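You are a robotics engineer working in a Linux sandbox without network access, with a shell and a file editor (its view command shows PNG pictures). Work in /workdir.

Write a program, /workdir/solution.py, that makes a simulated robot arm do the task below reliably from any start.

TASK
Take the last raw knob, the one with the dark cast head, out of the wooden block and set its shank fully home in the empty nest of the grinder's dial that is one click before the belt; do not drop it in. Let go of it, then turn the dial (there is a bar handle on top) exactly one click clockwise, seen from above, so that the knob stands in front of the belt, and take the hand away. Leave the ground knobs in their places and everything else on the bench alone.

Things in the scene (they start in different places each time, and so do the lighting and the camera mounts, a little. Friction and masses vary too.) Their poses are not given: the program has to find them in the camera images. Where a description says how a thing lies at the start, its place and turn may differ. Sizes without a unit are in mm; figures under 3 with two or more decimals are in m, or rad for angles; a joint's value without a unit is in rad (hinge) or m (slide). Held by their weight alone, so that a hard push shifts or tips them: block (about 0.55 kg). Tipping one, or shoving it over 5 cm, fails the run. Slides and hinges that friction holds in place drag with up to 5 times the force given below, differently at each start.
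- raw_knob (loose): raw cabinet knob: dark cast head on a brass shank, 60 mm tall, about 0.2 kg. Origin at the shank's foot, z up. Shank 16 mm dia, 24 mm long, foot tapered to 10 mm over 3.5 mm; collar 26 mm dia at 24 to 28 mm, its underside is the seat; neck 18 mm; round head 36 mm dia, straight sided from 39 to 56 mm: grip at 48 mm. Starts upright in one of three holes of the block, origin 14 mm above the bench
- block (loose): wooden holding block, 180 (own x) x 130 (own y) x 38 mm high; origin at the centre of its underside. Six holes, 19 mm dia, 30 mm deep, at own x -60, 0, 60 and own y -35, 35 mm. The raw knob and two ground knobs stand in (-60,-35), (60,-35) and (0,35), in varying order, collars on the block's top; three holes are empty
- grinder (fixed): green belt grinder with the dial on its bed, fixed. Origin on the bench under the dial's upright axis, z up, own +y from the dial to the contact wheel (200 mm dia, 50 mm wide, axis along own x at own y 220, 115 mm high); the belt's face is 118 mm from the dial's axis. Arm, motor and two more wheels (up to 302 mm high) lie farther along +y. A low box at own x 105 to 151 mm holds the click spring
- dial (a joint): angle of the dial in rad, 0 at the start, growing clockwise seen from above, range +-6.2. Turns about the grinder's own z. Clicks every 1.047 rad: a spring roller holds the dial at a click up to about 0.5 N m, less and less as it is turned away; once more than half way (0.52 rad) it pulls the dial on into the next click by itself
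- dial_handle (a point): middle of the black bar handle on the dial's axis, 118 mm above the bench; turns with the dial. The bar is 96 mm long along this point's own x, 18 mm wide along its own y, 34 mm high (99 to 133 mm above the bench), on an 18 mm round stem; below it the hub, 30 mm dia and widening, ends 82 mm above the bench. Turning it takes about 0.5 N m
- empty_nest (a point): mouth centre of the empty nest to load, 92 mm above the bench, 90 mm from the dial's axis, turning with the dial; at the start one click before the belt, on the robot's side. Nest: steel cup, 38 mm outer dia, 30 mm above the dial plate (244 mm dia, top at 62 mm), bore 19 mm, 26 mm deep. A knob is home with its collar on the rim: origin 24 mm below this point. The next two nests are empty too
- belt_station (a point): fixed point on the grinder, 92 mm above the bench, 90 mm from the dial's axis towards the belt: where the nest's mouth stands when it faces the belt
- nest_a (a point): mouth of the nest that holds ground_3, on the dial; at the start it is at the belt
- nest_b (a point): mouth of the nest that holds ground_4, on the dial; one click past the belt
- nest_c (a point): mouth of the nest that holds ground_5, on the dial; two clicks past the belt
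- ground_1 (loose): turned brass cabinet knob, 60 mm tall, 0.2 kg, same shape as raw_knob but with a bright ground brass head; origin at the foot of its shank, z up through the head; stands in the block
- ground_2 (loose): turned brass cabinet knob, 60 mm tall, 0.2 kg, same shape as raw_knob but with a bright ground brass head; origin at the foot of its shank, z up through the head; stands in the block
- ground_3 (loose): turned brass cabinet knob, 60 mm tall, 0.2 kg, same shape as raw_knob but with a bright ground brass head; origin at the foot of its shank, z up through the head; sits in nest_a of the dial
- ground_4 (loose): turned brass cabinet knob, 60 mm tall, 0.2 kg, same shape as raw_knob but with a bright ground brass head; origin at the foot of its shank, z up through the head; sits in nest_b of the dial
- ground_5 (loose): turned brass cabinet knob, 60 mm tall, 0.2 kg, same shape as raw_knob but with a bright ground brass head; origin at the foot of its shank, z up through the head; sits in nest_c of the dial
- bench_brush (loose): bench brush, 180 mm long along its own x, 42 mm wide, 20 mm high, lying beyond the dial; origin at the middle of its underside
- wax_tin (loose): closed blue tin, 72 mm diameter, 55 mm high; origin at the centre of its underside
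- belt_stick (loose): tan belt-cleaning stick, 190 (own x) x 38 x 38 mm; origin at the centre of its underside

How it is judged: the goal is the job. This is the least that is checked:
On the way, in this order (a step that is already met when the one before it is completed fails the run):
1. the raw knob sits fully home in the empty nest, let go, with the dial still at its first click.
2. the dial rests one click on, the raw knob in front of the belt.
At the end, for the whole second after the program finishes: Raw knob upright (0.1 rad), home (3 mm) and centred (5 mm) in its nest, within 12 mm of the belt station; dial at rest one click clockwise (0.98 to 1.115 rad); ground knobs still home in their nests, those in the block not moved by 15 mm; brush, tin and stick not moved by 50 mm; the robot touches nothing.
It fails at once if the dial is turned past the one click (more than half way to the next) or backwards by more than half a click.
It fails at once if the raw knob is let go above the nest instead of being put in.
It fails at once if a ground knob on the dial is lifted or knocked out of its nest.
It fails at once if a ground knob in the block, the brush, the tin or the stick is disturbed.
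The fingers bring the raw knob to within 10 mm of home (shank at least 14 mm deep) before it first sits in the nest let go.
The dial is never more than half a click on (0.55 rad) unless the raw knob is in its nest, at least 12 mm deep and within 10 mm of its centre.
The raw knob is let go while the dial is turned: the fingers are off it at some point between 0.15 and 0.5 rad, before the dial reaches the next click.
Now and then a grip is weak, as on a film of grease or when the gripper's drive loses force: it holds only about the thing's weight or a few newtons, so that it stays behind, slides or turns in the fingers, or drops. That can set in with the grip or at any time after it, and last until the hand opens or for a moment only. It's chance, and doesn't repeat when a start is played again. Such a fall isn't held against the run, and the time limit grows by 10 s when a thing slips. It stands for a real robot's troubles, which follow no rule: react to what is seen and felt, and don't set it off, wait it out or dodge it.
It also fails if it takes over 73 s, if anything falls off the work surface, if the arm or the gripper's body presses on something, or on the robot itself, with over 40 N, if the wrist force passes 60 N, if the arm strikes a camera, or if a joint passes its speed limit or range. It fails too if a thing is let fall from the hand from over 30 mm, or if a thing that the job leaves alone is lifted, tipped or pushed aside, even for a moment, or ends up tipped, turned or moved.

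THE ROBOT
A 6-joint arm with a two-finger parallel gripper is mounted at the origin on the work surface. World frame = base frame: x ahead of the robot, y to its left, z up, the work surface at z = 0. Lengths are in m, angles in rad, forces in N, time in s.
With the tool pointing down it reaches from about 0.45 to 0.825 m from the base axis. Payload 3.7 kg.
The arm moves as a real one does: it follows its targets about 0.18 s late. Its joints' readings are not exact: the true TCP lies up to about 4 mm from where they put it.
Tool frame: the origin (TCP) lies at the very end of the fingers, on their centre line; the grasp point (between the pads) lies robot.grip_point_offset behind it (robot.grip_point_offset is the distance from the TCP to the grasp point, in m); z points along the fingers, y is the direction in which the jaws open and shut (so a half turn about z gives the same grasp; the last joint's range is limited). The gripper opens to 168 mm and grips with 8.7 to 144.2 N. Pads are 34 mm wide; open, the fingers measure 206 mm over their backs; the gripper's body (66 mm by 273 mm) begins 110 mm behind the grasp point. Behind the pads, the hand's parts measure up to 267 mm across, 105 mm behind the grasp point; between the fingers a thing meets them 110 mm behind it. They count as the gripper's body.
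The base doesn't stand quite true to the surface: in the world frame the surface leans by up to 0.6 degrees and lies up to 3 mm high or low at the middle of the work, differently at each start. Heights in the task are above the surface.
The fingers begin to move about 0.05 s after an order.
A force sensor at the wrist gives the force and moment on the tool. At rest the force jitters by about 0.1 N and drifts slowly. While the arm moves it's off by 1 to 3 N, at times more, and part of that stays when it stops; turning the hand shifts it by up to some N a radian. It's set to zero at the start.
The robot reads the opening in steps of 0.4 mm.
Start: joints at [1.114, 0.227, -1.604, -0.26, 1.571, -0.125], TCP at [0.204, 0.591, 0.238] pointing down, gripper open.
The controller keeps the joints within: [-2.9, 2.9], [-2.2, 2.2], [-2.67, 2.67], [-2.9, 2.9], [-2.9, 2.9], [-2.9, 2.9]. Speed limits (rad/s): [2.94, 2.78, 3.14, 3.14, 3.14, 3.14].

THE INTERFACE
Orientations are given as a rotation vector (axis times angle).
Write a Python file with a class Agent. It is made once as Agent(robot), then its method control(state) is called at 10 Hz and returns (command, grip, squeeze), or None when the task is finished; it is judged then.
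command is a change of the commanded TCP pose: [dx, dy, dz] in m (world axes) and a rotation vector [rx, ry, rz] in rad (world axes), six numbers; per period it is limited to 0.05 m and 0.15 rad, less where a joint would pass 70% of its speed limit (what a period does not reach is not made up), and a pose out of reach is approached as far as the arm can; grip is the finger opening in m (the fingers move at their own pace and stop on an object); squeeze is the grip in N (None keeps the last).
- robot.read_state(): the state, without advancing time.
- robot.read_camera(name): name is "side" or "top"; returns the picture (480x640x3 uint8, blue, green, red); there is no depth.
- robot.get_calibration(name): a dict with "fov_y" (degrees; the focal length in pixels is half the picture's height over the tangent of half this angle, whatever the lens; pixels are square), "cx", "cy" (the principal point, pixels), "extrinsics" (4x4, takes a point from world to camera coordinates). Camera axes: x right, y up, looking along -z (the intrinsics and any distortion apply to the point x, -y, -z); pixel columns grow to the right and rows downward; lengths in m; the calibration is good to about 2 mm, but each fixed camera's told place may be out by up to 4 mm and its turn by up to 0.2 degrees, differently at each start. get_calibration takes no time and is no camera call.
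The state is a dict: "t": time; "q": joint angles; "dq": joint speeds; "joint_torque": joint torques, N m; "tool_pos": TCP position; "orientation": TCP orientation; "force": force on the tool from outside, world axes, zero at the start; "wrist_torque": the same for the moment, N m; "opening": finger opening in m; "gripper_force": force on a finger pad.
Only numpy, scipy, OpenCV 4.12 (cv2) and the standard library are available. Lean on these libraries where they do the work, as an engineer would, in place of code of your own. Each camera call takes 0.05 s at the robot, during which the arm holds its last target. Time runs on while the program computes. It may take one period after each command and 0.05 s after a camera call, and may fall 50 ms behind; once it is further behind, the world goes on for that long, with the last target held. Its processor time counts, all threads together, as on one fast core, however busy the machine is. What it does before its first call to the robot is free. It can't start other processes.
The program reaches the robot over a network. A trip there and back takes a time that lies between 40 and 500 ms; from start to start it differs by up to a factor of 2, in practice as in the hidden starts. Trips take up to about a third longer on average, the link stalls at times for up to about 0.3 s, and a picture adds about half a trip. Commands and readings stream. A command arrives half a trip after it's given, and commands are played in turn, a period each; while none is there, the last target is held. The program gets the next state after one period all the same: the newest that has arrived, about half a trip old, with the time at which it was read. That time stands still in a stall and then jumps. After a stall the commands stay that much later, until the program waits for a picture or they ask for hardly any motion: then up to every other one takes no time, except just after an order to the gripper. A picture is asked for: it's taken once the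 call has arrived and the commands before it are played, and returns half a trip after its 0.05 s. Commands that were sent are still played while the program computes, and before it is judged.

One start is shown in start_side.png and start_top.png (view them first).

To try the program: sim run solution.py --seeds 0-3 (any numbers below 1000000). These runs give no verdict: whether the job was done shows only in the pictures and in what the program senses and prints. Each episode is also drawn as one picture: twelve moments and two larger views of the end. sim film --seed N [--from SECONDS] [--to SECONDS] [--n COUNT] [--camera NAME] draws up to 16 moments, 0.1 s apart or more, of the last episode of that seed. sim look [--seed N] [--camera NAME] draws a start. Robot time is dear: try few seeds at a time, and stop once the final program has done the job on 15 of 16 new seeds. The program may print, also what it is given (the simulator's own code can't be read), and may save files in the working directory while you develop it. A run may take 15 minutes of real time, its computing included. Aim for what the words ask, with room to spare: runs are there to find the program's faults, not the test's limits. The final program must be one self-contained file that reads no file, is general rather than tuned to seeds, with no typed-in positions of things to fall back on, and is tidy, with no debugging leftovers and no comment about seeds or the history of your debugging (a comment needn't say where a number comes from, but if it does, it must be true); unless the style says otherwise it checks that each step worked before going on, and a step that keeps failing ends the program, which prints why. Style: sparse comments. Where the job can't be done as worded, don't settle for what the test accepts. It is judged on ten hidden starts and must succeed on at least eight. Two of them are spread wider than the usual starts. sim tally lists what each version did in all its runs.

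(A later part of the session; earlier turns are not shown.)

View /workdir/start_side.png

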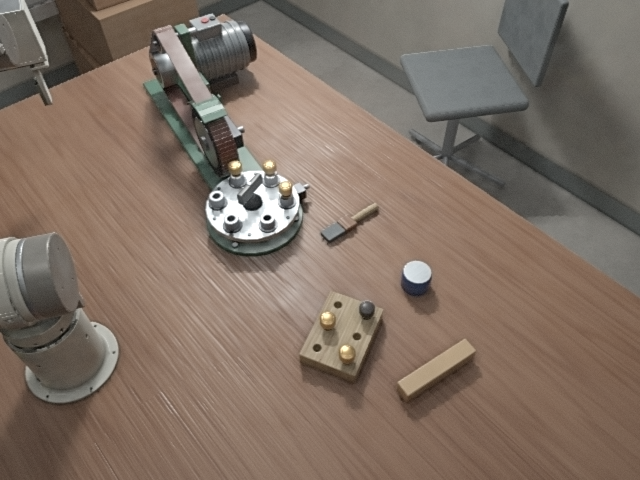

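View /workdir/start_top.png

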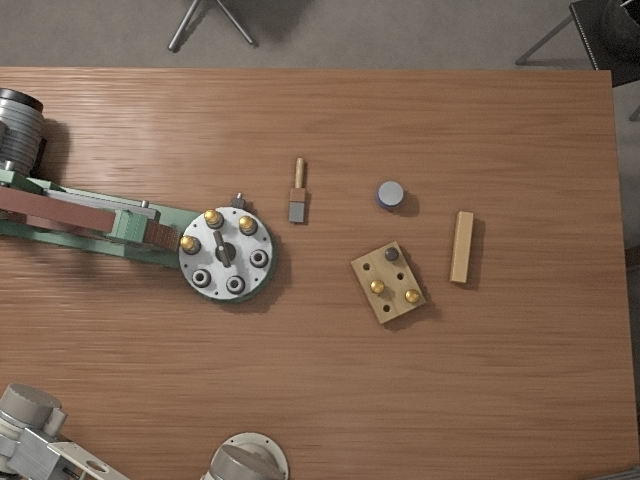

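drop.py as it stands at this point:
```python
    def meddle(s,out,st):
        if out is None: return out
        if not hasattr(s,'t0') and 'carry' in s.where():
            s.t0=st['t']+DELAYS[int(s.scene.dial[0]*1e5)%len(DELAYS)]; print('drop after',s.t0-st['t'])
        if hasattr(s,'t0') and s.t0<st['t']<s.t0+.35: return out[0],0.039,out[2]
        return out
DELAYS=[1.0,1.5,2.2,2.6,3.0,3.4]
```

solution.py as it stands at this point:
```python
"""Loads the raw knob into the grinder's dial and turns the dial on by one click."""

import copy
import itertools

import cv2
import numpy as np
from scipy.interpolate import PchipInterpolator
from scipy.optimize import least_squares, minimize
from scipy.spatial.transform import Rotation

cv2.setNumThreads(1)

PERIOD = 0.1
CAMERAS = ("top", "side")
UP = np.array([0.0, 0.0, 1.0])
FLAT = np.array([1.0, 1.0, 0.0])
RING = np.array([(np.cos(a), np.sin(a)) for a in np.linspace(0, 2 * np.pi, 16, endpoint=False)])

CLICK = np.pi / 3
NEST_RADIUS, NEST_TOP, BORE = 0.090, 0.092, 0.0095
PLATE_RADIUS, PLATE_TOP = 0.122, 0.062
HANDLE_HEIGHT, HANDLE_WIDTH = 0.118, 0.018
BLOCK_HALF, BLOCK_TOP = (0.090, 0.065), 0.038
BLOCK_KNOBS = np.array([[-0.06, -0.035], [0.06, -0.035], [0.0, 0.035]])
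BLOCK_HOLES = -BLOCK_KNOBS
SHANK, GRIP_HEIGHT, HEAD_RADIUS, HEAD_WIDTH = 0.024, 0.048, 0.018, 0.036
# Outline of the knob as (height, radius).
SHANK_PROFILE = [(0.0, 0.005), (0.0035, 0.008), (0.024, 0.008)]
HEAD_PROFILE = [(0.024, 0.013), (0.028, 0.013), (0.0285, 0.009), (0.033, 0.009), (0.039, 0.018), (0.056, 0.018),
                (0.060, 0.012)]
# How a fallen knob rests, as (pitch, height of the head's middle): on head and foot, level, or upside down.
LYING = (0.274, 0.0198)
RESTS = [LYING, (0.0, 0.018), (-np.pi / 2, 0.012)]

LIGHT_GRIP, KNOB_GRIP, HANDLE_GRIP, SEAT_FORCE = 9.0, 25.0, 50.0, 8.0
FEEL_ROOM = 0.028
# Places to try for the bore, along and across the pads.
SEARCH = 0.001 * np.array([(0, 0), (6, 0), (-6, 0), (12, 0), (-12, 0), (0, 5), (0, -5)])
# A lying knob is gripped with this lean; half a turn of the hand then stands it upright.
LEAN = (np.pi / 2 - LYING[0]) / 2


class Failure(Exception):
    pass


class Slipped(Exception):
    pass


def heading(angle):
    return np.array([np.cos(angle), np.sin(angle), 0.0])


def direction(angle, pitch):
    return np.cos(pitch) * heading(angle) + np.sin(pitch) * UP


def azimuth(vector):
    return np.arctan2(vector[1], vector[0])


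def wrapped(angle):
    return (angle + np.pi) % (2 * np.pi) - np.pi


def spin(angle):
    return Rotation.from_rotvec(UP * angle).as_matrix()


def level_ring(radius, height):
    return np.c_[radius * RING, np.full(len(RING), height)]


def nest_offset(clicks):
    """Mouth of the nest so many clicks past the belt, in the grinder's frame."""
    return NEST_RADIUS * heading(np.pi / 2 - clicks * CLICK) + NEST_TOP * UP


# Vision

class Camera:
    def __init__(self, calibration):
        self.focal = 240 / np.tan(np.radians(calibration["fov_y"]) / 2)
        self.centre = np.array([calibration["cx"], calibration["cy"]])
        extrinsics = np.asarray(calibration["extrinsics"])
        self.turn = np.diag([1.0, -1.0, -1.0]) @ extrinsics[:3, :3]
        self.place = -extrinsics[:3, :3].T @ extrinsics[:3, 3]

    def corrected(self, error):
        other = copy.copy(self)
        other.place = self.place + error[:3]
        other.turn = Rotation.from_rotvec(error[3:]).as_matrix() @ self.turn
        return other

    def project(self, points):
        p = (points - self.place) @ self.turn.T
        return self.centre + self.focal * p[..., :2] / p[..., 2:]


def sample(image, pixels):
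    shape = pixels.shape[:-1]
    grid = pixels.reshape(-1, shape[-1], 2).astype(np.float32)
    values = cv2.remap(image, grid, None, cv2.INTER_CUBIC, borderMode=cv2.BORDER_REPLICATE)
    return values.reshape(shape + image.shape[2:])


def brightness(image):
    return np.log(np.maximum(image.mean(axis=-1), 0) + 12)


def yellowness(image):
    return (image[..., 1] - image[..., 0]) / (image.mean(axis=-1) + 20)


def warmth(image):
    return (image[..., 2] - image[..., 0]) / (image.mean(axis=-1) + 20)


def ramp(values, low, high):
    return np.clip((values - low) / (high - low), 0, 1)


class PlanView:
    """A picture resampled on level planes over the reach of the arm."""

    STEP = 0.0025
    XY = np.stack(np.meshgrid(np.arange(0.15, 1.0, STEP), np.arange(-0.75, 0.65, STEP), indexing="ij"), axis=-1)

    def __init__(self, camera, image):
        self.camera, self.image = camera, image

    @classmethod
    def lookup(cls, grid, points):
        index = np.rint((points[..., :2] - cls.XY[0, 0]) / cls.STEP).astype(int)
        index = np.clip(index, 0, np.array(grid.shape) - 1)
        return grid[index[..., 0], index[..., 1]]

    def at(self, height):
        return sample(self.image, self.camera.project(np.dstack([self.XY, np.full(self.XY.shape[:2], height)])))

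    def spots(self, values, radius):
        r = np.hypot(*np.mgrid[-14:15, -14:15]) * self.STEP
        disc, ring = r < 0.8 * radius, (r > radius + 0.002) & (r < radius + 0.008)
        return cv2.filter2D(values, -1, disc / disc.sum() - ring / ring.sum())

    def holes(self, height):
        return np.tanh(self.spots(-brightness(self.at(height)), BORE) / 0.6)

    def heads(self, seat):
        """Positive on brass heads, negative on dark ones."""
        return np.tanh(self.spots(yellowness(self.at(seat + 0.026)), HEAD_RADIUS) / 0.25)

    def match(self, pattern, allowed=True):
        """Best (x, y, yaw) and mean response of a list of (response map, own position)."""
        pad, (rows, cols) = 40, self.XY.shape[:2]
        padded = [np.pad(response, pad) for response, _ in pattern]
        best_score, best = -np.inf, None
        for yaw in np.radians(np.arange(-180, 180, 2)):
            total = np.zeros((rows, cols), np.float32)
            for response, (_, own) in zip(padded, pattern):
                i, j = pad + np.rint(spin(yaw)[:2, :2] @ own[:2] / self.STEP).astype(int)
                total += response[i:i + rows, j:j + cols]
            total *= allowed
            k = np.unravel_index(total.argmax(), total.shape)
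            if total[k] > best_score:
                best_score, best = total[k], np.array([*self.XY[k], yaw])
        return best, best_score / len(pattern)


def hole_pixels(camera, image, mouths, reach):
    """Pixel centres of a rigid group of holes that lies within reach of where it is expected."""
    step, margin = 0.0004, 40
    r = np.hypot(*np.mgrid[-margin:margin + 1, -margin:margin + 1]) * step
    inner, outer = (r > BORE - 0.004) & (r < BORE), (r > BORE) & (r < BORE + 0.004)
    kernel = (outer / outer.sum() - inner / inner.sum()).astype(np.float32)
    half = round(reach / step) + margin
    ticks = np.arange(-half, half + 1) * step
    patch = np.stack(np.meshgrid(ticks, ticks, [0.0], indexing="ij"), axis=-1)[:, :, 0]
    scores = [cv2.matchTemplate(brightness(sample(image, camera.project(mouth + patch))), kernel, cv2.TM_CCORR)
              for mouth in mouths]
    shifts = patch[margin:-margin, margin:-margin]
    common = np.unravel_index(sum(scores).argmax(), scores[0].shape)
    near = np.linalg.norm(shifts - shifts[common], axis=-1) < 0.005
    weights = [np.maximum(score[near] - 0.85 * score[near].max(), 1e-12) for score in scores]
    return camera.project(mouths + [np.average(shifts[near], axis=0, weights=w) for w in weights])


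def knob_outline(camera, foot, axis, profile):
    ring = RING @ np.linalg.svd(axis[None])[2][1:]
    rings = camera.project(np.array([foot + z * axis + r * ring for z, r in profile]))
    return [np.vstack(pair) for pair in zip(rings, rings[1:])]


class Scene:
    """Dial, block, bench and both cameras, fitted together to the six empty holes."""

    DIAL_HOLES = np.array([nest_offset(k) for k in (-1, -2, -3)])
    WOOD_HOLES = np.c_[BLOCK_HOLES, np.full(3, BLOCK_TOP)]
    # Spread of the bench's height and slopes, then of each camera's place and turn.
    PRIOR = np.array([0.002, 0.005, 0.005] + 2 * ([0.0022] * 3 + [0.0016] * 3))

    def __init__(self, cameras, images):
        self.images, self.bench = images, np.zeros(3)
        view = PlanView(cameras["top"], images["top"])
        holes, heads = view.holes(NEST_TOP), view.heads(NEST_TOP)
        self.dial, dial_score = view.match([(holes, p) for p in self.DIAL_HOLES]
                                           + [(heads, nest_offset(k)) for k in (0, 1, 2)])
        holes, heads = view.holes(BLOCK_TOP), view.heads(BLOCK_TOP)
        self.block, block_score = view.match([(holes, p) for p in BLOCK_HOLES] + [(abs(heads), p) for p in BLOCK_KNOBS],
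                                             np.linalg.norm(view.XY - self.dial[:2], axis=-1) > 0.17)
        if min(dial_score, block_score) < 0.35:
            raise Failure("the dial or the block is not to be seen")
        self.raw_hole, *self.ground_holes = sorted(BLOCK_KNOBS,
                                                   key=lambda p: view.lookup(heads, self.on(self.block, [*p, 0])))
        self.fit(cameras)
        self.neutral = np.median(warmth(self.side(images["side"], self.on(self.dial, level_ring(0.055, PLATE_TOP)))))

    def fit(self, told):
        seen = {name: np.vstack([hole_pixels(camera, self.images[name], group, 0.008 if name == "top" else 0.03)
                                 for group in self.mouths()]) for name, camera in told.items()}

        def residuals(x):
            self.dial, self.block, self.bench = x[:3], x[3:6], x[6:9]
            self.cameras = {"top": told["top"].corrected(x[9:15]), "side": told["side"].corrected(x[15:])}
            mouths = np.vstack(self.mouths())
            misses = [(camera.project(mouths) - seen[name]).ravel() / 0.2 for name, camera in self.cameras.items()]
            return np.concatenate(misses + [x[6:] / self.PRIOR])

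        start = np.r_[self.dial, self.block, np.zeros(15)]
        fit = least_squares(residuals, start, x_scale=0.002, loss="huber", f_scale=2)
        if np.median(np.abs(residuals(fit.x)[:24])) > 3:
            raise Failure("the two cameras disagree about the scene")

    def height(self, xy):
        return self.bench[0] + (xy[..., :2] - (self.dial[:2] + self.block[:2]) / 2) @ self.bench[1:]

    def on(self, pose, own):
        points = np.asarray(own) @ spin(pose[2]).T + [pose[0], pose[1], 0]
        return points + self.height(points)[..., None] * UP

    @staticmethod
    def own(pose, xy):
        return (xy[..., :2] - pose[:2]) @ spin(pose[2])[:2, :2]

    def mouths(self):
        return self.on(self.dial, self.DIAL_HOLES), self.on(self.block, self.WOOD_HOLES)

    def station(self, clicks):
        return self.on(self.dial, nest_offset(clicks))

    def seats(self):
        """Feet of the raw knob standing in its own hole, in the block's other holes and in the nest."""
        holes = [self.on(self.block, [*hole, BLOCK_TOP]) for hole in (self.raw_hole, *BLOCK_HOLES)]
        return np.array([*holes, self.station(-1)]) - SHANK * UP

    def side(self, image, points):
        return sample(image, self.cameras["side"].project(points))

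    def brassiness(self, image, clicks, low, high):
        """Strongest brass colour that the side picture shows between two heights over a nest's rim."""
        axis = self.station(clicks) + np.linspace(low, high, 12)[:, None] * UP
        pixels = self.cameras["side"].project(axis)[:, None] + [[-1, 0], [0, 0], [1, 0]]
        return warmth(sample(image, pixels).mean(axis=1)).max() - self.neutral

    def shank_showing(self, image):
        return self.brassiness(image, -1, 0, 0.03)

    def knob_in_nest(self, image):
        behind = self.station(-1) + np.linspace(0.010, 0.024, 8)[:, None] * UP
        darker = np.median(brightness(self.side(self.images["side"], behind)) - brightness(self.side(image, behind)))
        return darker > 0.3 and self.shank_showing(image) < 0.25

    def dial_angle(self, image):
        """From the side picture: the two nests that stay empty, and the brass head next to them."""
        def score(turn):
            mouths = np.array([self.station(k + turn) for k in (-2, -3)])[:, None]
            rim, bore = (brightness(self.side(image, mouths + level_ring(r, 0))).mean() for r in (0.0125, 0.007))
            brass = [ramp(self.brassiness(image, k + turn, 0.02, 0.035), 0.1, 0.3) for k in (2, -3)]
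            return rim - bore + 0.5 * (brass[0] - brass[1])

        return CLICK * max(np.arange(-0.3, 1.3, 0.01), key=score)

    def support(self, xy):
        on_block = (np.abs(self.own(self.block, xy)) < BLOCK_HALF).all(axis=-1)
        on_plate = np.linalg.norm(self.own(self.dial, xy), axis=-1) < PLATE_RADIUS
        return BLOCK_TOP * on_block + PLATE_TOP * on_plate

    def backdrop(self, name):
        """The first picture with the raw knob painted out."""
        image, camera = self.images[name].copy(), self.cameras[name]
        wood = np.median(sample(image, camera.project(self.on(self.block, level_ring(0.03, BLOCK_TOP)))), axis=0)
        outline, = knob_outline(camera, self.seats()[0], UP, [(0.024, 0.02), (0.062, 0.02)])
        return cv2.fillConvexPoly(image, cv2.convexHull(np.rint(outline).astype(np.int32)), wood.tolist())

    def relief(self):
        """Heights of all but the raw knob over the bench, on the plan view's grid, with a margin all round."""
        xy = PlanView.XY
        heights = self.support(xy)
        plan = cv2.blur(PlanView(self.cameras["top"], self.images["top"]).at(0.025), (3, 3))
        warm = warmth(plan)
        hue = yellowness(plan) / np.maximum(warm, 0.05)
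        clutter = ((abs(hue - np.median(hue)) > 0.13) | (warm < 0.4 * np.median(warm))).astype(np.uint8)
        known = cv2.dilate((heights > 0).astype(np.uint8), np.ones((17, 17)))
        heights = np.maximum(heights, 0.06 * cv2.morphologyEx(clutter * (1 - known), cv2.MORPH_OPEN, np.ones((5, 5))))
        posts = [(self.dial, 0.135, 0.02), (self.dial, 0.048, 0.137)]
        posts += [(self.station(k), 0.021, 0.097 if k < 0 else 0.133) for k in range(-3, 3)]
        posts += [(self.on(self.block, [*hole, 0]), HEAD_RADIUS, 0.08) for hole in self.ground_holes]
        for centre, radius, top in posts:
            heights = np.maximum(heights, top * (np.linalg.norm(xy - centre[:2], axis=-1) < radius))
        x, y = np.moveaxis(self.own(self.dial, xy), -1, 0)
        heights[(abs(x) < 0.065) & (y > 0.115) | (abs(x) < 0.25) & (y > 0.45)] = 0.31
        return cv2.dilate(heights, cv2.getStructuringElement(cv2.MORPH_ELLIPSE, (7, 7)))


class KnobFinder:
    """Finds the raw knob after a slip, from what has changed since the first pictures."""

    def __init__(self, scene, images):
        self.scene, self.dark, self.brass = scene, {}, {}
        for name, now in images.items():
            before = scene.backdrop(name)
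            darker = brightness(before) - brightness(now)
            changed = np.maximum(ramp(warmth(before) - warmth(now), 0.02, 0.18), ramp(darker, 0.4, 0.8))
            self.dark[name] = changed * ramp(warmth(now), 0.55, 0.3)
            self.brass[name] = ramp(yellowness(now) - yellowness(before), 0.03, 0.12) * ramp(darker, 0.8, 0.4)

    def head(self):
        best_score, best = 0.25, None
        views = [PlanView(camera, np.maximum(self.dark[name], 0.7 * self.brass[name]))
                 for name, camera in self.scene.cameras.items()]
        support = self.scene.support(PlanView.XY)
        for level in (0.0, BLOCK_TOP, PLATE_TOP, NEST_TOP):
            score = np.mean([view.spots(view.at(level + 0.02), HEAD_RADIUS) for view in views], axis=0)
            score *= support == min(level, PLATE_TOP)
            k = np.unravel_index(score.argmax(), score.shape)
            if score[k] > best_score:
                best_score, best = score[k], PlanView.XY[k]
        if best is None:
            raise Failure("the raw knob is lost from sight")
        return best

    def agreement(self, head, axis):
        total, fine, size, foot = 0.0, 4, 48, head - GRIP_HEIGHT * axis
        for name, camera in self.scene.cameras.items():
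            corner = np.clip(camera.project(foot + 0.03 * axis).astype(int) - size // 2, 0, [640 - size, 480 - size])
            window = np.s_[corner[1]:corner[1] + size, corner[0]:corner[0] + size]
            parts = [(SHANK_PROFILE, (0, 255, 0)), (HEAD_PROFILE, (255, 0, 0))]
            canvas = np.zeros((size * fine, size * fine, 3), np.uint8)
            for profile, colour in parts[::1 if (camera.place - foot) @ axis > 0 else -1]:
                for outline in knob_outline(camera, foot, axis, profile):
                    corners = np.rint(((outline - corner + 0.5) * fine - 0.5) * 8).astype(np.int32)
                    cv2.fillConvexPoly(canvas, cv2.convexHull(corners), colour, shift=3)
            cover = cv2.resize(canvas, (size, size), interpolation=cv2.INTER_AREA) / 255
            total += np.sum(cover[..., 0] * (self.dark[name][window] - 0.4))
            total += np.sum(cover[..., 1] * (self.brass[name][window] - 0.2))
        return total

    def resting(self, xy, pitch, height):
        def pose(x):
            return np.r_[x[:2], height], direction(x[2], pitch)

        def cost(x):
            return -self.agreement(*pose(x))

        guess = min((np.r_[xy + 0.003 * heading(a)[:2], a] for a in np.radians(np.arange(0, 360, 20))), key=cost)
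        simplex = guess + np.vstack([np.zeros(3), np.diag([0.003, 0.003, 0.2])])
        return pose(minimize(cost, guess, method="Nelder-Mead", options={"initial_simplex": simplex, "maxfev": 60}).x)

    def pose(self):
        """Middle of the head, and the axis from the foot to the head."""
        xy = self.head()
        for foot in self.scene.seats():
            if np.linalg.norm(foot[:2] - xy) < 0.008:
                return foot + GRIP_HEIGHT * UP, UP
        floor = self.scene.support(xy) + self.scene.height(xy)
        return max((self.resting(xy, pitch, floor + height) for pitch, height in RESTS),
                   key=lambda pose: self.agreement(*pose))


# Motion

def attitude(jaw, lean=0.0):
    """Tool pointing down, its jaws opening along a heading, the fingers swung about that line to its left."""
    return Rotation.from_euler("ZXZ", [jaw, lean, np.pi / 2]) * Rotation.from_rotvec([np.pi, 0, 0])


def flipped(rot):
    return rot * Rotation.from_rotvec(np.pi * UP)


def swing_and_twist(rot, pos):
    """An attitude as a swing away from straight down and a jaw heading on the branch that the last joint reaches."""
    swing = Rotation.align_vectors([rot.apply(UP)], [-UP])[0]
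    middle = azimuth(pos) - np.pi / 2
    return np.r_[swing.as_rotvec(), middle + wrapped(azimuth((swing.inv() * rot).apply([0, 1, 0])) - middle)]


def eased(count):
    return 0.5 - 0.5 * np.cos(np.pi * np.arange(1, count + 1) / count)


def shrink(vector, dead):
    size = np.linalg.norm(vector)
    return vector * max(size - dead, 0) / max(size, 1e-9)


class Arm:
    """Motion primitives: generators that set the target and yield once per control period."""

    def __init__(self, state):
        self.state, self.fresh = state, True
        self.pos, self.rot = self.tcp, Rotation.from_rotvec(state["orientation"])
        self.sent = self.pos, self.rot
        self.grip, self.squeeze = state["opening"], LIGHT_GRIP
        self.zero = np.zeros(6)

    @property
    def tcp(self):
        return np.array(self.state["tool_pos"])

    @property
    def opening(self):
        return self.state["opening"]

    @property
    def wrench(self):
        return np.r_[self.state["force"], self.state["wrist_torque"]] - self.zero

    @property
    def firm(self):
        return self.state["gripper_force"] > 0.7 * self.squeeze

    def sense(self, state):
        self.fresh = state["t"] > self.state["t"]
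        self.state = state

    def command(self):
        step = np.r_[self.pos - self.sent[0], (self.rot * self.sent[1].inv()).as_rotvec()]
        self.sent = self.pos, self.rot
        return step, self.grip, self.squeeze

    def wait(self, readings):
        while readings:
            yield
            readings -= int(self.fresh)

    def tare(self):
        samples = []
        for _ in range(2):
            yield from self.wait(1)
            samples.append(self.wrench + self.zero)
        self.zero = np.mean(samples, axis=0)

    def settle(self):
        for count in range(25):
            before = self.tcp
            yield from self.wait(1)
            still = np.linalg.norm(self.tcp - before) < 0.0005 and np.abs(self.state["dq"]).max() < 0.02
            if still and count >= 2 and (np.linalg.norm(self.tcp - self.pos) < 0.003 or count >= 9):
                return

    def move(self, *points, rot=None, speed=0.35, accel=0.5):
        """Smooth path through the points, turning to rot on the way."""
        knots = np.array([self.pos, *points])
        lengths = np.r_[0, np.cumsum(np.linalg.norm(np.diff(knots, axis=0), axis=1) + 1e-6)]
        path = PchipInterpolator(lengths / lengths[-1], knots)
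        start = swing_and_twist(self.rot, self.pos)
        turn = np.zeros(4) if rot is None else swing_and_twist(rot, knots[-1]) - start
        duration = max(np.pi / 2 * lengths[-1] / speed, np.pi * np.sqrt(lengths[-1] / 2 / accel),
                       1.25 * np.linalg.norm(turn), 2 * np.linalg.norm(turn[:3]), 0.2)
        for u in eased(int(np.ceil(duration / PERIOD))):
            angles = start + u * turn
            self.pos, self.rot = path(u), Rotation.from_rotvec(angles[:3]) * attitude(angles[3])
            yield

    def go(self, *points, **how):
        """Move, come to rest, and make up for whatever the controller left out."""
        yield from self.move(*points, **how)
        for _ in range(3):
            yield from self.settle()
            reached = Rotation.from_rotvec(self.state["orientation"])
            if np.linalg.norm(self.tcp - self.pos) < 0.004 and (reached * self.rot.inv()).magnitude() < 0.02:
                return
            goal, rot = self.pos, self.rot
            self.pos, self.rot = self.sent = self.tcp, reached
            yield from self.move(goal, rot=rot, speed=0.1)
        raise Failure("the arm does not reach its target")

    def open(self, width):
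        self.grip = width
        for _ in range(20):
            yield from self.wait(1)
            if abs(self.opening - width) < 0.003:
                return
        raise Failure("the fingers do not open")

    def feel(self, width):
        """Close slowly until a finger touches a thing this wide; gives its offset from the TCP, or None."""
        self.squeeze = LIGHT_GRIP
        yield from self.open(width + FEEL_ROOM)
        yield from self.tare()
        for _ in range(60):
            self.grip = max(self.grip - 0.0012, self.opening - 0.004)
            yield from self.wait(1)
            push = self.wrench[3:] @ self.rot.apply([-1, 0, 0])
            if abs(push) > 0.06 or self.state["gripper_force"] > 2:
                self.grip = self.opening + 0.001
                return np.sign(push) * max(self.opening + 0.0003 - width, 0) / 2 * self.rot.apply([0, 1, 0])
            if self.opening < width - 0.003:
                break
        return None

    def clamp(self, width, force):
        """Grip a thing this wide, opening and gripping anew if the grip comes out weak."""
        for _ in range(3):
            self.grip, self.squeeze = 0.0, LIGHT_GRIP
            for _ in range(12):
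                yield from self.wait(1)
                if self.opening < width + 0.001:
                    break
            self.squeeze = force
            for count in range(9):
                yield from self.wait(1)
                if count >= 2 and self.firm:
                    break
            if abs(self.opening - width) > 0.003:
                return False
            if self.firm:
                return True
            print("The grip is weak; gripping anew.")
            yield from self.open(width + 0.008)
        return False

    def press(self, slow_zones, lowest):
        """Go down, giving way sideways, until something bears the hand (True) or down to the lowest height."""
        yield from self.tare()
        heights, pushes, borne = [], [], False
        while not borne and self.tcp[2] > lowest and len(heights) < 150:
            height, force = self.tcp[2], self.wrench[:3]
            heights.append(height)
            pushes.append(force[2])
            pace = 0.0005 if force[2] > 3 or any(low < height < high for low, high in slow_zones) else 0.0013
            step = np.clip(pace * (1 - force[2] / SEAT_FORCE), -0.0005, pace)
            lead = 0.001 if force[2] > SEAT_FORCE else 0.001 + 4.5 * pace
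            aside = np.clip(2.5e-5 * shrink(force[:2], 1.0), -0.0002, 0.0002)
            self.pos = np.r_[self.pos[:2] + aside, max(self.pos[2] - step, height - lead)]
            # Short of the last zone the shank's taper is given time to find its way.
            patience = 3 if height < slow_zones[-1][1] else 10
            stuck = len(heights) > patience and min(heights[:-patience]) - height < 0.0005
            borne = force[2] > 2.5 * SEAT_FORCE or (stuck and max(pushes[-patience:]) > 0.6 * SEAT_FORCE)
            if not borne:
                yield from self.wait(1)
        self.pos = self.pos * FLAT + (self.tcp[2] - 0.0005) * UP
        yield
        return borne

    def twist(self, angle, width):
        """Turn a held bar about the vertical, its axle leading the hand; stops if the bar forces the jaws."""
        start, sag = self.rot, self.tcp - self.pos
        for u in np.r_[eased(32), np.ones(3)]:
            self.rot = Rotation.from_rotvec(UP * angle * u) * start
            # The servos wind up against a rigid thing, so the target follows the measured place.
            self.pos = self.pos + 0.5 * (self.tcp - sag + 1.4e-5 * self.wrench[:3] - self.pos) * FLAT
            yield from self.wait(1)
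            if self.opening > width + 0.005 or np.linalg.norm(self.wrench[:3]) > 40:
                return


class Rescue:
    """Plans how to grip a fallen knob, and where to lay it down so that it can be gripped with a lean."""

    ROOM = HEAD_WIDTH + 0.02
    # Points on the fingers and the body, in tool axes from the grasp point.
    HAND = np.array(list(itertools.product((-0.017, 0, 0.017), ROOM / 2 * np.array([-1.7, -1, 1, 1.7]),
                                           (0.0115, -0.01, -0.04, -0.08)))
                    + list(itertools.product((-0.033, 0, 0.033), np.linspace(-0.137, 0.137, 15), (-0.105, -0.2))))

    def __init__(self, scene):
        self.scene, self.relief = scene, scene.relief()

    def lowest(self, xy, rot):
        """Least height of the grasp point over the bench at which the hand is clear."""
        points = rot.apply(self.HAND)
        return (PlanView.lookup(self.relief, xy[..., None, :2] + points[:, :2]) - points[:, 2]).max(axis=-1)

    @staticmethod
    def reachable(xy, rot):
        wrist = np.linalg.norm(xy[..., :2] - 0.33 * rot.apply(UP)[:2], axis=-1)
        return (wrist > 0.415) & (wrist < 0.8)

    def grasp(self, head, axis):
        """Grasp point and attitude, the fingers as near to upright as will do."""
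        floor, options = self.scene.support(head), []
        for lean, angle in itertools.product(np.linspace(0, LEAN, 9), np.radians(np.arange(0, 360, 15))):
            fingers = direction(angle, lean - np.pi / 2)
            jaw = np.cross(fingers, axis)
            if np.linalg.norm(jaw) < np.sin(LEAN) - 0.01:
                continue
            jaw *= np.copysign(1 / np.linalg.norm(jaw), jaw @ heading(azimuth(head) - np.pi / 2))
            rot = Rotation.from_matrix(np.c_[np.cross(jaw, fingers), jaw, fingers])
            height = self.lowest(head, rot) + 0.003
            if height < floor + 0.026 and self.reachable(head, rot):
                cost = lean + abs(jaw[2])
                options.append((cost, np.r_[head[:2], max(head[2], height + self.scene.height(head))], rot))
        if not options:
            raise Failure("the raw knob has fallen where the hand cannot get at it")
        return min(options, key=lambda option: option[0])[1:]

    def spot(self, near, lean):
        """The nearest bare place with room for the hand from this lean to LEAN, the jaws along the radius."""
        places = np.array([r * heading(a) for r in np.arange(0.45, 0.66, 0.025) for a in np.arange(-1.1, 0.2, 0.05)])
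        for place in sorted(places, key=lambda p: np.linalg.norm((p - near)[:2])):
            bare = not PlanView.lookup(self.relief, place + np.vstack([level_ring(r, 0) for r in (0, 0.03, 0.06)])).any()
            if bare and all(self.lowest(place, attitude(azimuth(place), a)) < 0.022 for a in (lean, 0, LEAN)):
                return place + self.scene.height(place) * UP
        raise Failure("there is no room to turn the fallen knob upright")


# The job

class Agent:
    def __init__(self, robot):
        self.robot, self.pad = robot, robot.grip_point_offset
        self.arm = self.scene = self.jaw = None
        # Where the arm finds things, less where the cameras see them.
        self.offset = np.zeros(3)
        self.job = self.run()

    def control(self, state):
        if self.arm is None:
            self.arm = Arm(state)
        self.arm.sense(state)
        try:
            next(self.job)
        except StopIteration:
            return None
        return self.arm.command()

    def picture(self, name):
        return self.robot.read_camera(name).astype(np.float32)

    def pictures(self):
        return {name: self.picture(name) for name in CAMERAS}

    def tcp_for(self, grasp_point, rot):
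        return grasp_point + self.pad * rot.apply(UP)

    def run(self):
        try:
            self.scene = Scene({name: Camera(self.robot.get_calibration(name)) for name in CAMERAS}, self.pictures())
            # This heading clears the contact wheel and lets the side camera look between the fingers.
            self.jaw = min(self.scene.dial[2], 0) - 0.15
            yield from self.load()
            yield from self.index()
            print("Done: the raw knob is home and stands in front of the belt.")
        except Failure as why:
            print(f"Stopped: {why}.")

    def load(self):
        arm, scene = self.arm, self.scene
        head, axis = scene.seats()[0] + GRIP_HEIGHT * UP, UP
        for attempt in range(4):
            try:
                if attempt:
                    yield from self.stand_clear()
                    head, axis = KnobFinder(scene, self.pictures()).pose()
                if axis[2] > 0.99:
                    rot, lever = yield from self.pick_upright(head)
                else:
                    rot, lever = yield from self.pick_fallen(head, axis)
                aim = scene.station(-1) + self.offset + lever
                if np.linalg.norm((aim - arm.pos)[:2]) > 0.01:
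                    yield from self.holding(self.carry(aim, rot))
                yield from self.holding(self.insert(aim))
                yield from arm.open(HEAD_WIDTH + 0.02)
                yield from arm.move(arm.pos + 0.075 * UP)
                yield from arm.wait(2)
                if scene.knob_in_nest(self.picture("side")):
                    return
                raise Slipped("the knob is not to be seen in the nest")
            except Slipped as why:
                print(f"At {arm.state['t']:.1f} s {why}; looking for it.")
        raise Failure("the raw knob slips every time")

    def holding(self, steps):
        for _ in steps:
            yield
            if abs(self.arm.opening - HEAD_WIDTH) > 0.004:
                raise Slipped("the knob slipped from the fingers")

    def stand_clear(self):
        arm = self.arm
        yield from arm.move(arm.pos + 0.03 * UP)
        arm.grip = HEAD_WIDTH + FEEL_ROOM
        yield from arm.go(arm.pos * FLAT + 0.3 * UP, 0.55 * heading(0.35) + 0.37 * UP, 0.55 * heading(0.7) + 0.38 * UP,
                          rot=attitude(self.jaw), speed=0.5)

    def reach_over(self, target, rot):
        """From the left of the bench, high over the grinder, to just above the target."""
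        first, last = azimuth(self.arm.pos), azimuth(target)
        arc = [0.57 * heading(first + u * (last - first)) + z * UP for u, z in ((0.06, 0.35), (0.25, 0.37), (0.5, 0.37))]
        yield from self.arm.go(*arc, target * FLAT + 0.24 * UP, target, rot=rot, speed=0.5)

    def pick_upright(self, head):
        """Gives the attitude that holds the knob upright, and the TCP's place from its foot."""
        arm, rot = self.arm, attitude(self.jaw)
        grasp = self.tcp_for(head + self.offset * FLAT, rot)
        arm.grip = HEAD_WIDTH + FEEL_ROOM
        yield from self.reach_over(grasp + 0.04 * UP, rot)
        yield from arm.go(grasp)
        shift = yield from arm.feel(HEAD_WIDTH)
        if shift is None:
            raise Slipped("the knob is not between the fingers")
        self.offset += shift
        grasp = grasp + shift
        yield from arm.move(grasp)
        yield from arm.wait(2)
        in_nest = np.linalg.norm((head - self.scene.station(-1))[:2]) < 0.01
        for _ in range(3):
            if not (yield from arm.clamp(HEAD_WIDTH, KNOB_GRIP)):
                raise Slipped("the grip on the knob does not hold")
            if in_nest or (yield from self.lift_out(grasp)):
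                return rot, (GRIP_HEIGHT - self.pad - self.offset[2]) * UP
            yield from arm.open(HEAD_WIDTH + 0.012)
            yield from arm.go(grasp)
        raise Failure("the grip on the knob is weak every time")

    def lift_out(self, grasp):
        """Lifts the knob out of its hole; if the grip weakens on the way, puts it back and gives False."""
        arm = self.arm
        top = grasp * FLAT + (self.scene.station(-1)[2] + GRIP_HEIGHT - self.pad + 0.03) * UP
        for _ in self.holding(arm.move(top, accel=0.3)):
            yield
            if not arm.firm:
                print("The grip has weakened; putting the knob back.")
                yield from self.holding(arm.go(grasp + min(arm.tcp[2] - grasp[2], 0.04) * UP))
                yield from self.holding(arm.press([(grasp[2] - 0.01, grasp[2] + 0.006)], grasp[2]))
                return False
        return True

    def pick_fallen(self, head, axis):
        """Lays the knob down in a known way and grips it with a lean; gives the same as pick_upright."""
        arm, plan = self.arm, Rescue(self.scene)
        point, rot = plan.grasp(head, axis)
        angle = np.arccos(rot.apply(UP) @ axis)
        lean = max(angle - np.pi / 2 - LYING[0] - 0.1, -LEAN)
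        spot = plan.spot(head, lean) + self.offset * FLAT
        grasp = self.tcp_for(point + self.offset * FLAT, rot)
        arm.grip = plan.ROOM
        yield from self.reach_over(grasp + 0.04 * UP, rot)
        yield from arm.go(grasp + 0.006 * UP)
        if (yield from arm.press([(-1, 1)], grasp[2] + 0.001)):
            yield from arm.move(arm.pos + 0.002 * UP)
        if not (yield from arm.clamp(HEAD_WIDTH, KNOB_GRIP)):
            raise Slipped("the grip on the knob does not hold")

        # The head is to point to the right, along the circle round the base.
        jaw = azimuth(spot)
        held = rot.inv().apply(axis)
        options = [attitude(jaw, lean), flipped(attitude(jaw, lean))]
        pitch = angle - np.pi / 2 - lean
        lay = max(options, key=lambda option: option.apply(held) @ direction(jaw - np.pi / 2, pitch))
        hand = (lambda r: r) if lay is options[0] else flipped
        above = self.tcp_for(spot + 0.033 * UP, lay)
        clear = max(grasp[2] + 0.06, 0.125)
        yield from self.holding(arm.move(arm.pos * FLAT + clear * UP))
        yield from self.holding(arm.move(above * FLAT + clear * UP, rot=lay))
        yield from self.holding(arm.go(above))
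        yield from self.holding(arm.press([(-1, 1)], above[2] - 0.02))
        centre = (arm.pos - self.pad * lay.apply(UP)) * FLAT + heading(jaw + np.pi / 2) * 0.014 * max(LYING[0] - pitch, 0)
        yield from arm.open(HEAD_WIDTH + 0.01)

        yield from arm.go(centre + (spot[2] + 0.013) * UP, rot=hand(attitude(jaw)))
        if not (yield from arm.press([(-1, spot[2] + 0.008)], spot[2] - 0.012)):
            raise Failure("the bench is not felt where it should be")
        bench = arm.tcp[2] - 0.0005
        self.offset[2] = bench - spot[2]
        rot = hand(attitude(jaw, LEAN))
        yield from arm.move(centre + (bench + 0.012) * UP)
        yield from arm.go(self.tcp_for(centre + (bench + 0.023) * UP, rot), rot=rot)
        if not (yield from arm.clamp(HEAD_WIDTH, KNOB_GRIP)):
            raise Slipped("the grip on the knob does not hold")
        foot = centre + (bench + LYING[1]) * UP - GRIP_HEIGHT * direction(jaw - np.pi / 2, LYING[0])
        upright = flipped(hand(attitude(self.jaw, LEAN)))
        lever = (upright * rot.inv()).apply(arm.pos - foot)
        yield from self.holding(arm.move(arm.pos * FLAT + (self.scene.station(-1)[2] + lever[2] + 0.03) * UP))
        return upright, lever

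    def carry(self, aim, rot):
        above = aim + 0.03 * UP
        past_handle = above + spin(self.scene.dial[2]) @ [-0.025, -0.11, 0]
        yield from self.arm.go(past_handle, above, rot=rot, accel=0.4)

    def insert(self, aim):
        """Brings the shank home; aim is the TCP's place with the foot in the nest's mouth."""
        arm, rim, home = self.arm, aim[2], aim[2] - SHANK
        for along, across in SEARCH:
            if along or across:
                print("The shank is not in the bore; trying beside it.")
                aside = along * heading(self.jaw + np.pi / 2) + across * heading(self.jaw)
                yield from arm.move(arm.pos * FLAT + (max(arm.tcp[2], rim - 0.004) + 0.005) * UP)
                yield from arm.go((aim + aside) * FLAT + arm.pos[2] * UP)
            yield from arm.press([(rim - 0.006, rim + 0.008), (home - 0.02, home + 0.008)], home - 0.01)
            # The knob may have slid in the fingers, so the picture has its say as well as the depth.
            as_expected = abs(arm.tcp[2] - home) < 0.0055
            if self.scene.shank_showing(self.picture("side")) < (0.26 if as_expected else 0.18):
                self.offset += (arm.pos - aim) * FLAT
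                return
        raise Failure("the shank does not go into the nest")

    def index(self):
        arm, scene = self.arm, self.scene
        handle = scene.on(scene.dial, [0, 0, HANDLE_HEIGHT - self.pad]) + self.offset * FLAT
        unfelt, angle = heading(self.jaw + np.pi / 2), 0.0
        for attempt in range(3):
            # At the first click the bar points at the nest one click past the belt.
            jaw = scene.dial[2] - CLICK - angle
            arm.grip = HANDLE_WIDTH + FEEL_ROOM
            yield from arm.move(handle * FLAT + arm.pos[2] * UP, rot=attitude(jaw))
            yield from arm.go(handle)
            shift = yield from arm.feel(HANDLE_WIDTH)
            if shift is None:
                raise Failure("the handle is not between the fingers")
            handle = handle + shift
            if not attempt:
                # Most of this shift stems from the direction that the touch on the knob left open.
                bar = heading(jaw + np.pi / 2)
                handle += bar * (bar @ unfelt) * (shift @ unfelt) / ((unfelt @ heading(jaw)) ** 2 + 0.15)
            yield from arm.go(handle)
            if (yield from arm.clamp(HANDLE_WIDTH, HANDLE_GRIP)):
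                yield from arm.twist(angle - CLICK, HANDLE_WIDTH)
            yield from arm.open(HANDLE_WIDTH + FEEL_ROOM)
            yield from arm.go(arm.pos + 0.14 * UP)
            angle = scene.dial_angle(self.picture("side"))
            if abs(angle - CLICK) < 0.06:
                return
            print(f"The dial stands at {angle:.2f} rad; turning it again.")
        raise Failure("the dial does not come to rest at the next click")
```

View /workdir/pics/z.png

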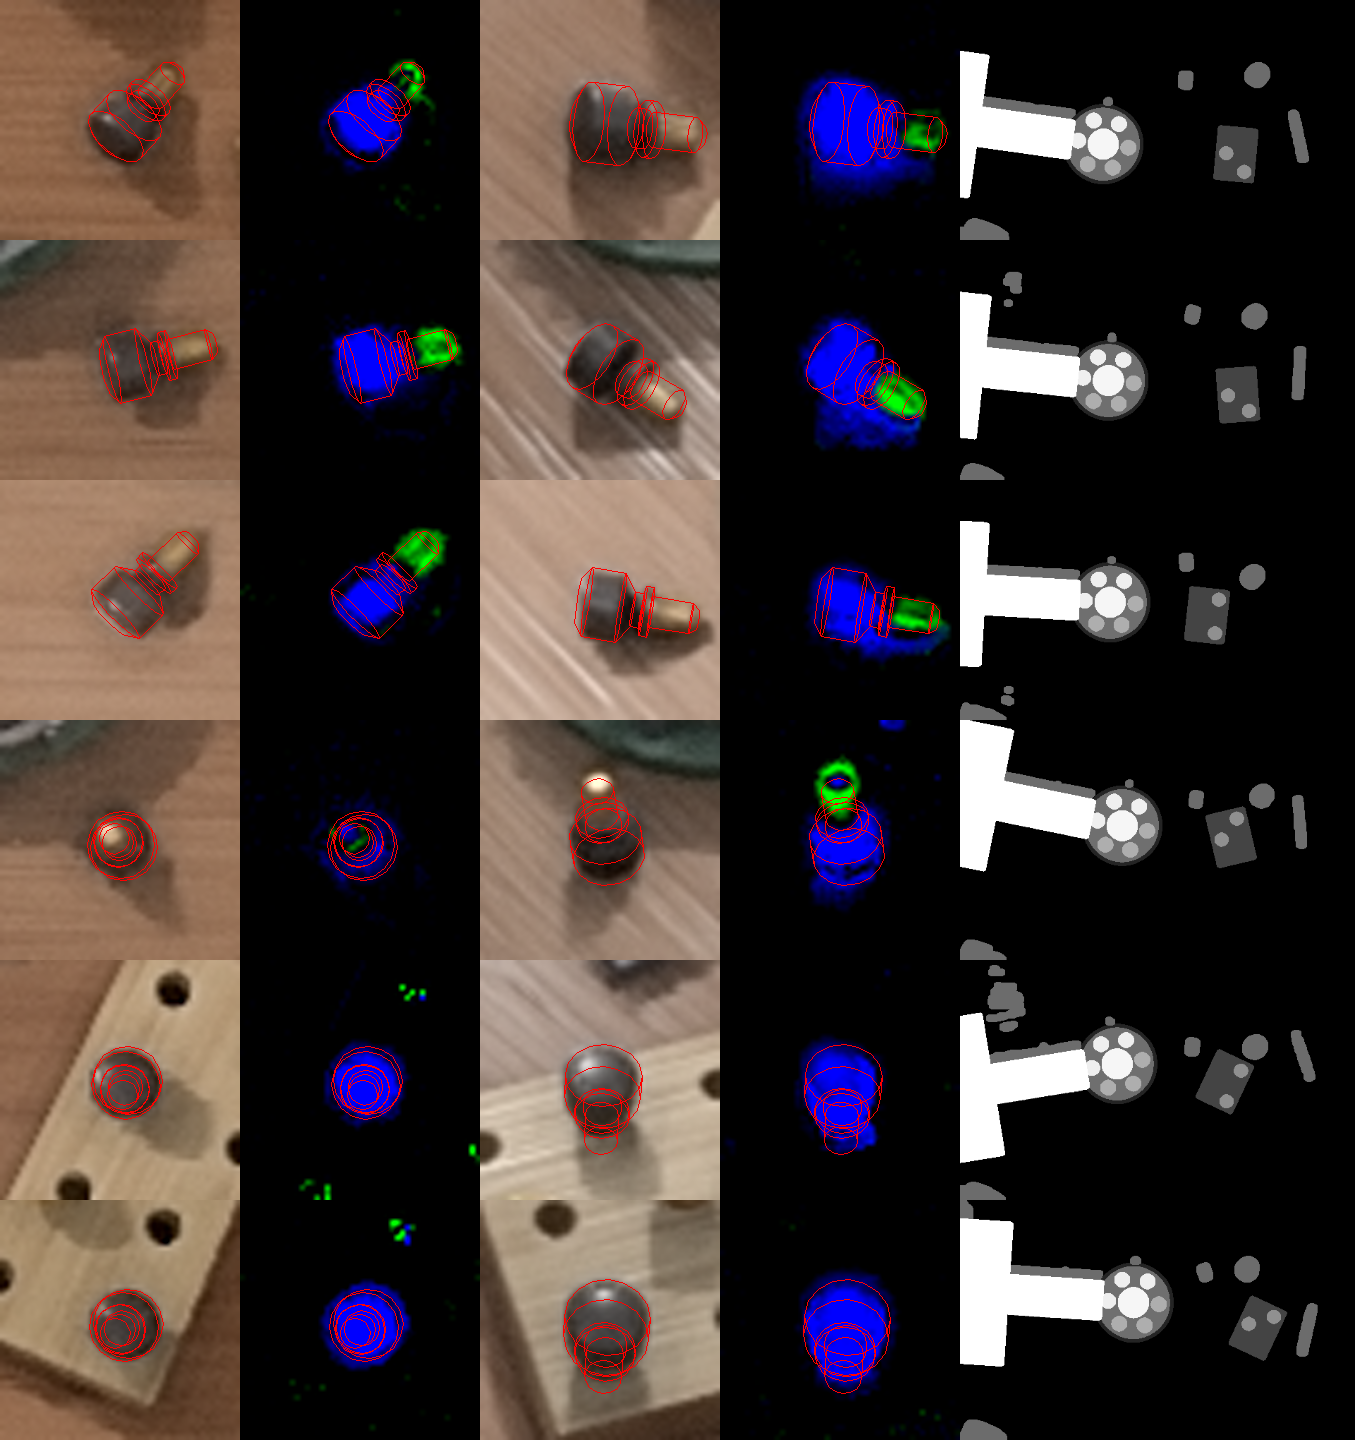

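```bash
cd /workdir; sed -i 's/abs(hue - np.median(hue)) > 0.13/abs(hue - np.median(hue)) > 0.11/; s/cv2.MORPH_OPEN, np.ones((5, 5))/cv2.MORPH_OPEN, np.ones((3, 3))/' solution.py
mkdir -p drops; mv d/r_* drops/
cat > drop.py <<'E'
    def meddle(s,out,st):
        if out is None: return out
        if not hasattr(s,'t0') and 'lift_out' in s.where():
            s.t0=st['t']+DELAYS[int(s.scene.dial[0]*1e2)%len(DELAYS)]; print('drop after',s.t0-st['t'])
        if hasattr(s,'t0') and s.t0<st['t']<s.t0+.35: return out[0],0.039,out[2]
        return out
    def carry(s,aim,rot):
        print('carry',round(s.arm.state['t'],1),aim.round(4),s.offset.round(4)); return (yield from super().carry(aim,rot))
    def pick_fallen(s,h,a):
        print('fallen',round(s.arm.state['t'],1),h.round(3),a.round(2)); return (yield from super().pick_fallen(h,a))
    def insert(s,aim):
        s.picture('side'); yield from super().insert(aim); print('home',round(s.arm.state['t'],1),(s.arm.tcp-aim).round(4))
E
(cat solution.py wrap.py drop.py; echo 'DELAYS=[1.6,2.2,2.6]') > devd.py; sim run devd.py --seeds 12,13,15,17
```

```text
seed 12: ran (55.38 s, 0.79 s of it while the program computed)
  peaks (forces smoothed over 0.04 s; joint_speed as a share of its limit): {'wrist_N': 54.16, 'joint_speed': 0.58}
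  printed:
    drop after 1.5999999999999996
    carry 13.5 [0.4167 0.1966 0.1267] [-0.0006  0.0002 -0.    ]
    At 14.4 s the knob slipped from the fingers; looking for it.
    fallen 19.7 [ 0.587 -0.458  0.022] [-0.61  0.75  0.27]
    carry 46.5 [0.4178 0.2003 0.1276] [-0.0006  0.0002 -0.0023]
    Stopped: the arm does not reach its target.
    /workdir/d/r_488_17828.pkl
seed 13: ran (21.32 s, 0.84 s of it while the program computed)
  peaks (forces smoothed over 0.04 s; joint_speed as a share of its limit): {'wrist_N': 3.57, 'joint_speed': 0.43}
  printed:
    drop after 2.5999999999999996
    carry 13.5 [0.4265 0.1762 0.1291] [-0.0017  0.0005 -0.    ]
    At 15.6 s the knob slipped from the fingers; looking for it.
    fallen 19.0 [0.37  0.01  0.018] [ 0.17 -0.99  0.  ]
    Stopped: the raw knob has fallen where the hand cannot get at it.
    /workdir/d/r_500_17834.pkl
seed 15: ran (21.37 s, 0.86 s of it while the program computed)
  peaks (forces smoothed over 0.04 s; joint_speed as a share of its limit): {'wrist_N': 3.26, 'joint_speed': 0.31}
  printed:
    drop after 2.5999999999999996
    carry 13.8 [0.5569 0.1334 0.1284] [0. 0. 0.]
    At 15.8 s the knob slipped from the fingers; looking for it.
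    fallen 19.1 [0.484 0.027 0.011] [ 0.  0. -1.]
    Stopped: the raw knob has fallen where the hand cannot get at it.
    /workdir/d/r_624_17833.pkl
seed 17: stopped at 40.52 s: the force at the wrist passed 60 N (40.52 s, 0.96 s of it while the program computed)
  peaks (forces smoothed over 0.04 s; joint_speed as a share of its limit): {'wrist_N': 61.33, 'joint_speed': 0.43}
  printed:
    drop after 2.5999999999999996
    carry 12.8 [0.4912 0.1657 0.1298] [ 0.0006 -0.0001  0.    ]
    At 14.7 s the knob slipped from the fingers; looking for it.
    fallen 17.8 [0.346 0.017 0.02 ] [-0.95 -0.12  0.27]
seed 12 drawn, picture: /workdir/pics/film_25_12.png
seed 13 drawn, picture: /workdir/pics/film_25_13.png
seed 15 drawn, picture: /workdir/pics/film_25_15.png
seed 17 drawn, picture: /workdir/pics/film_25_17.png
4 run
```

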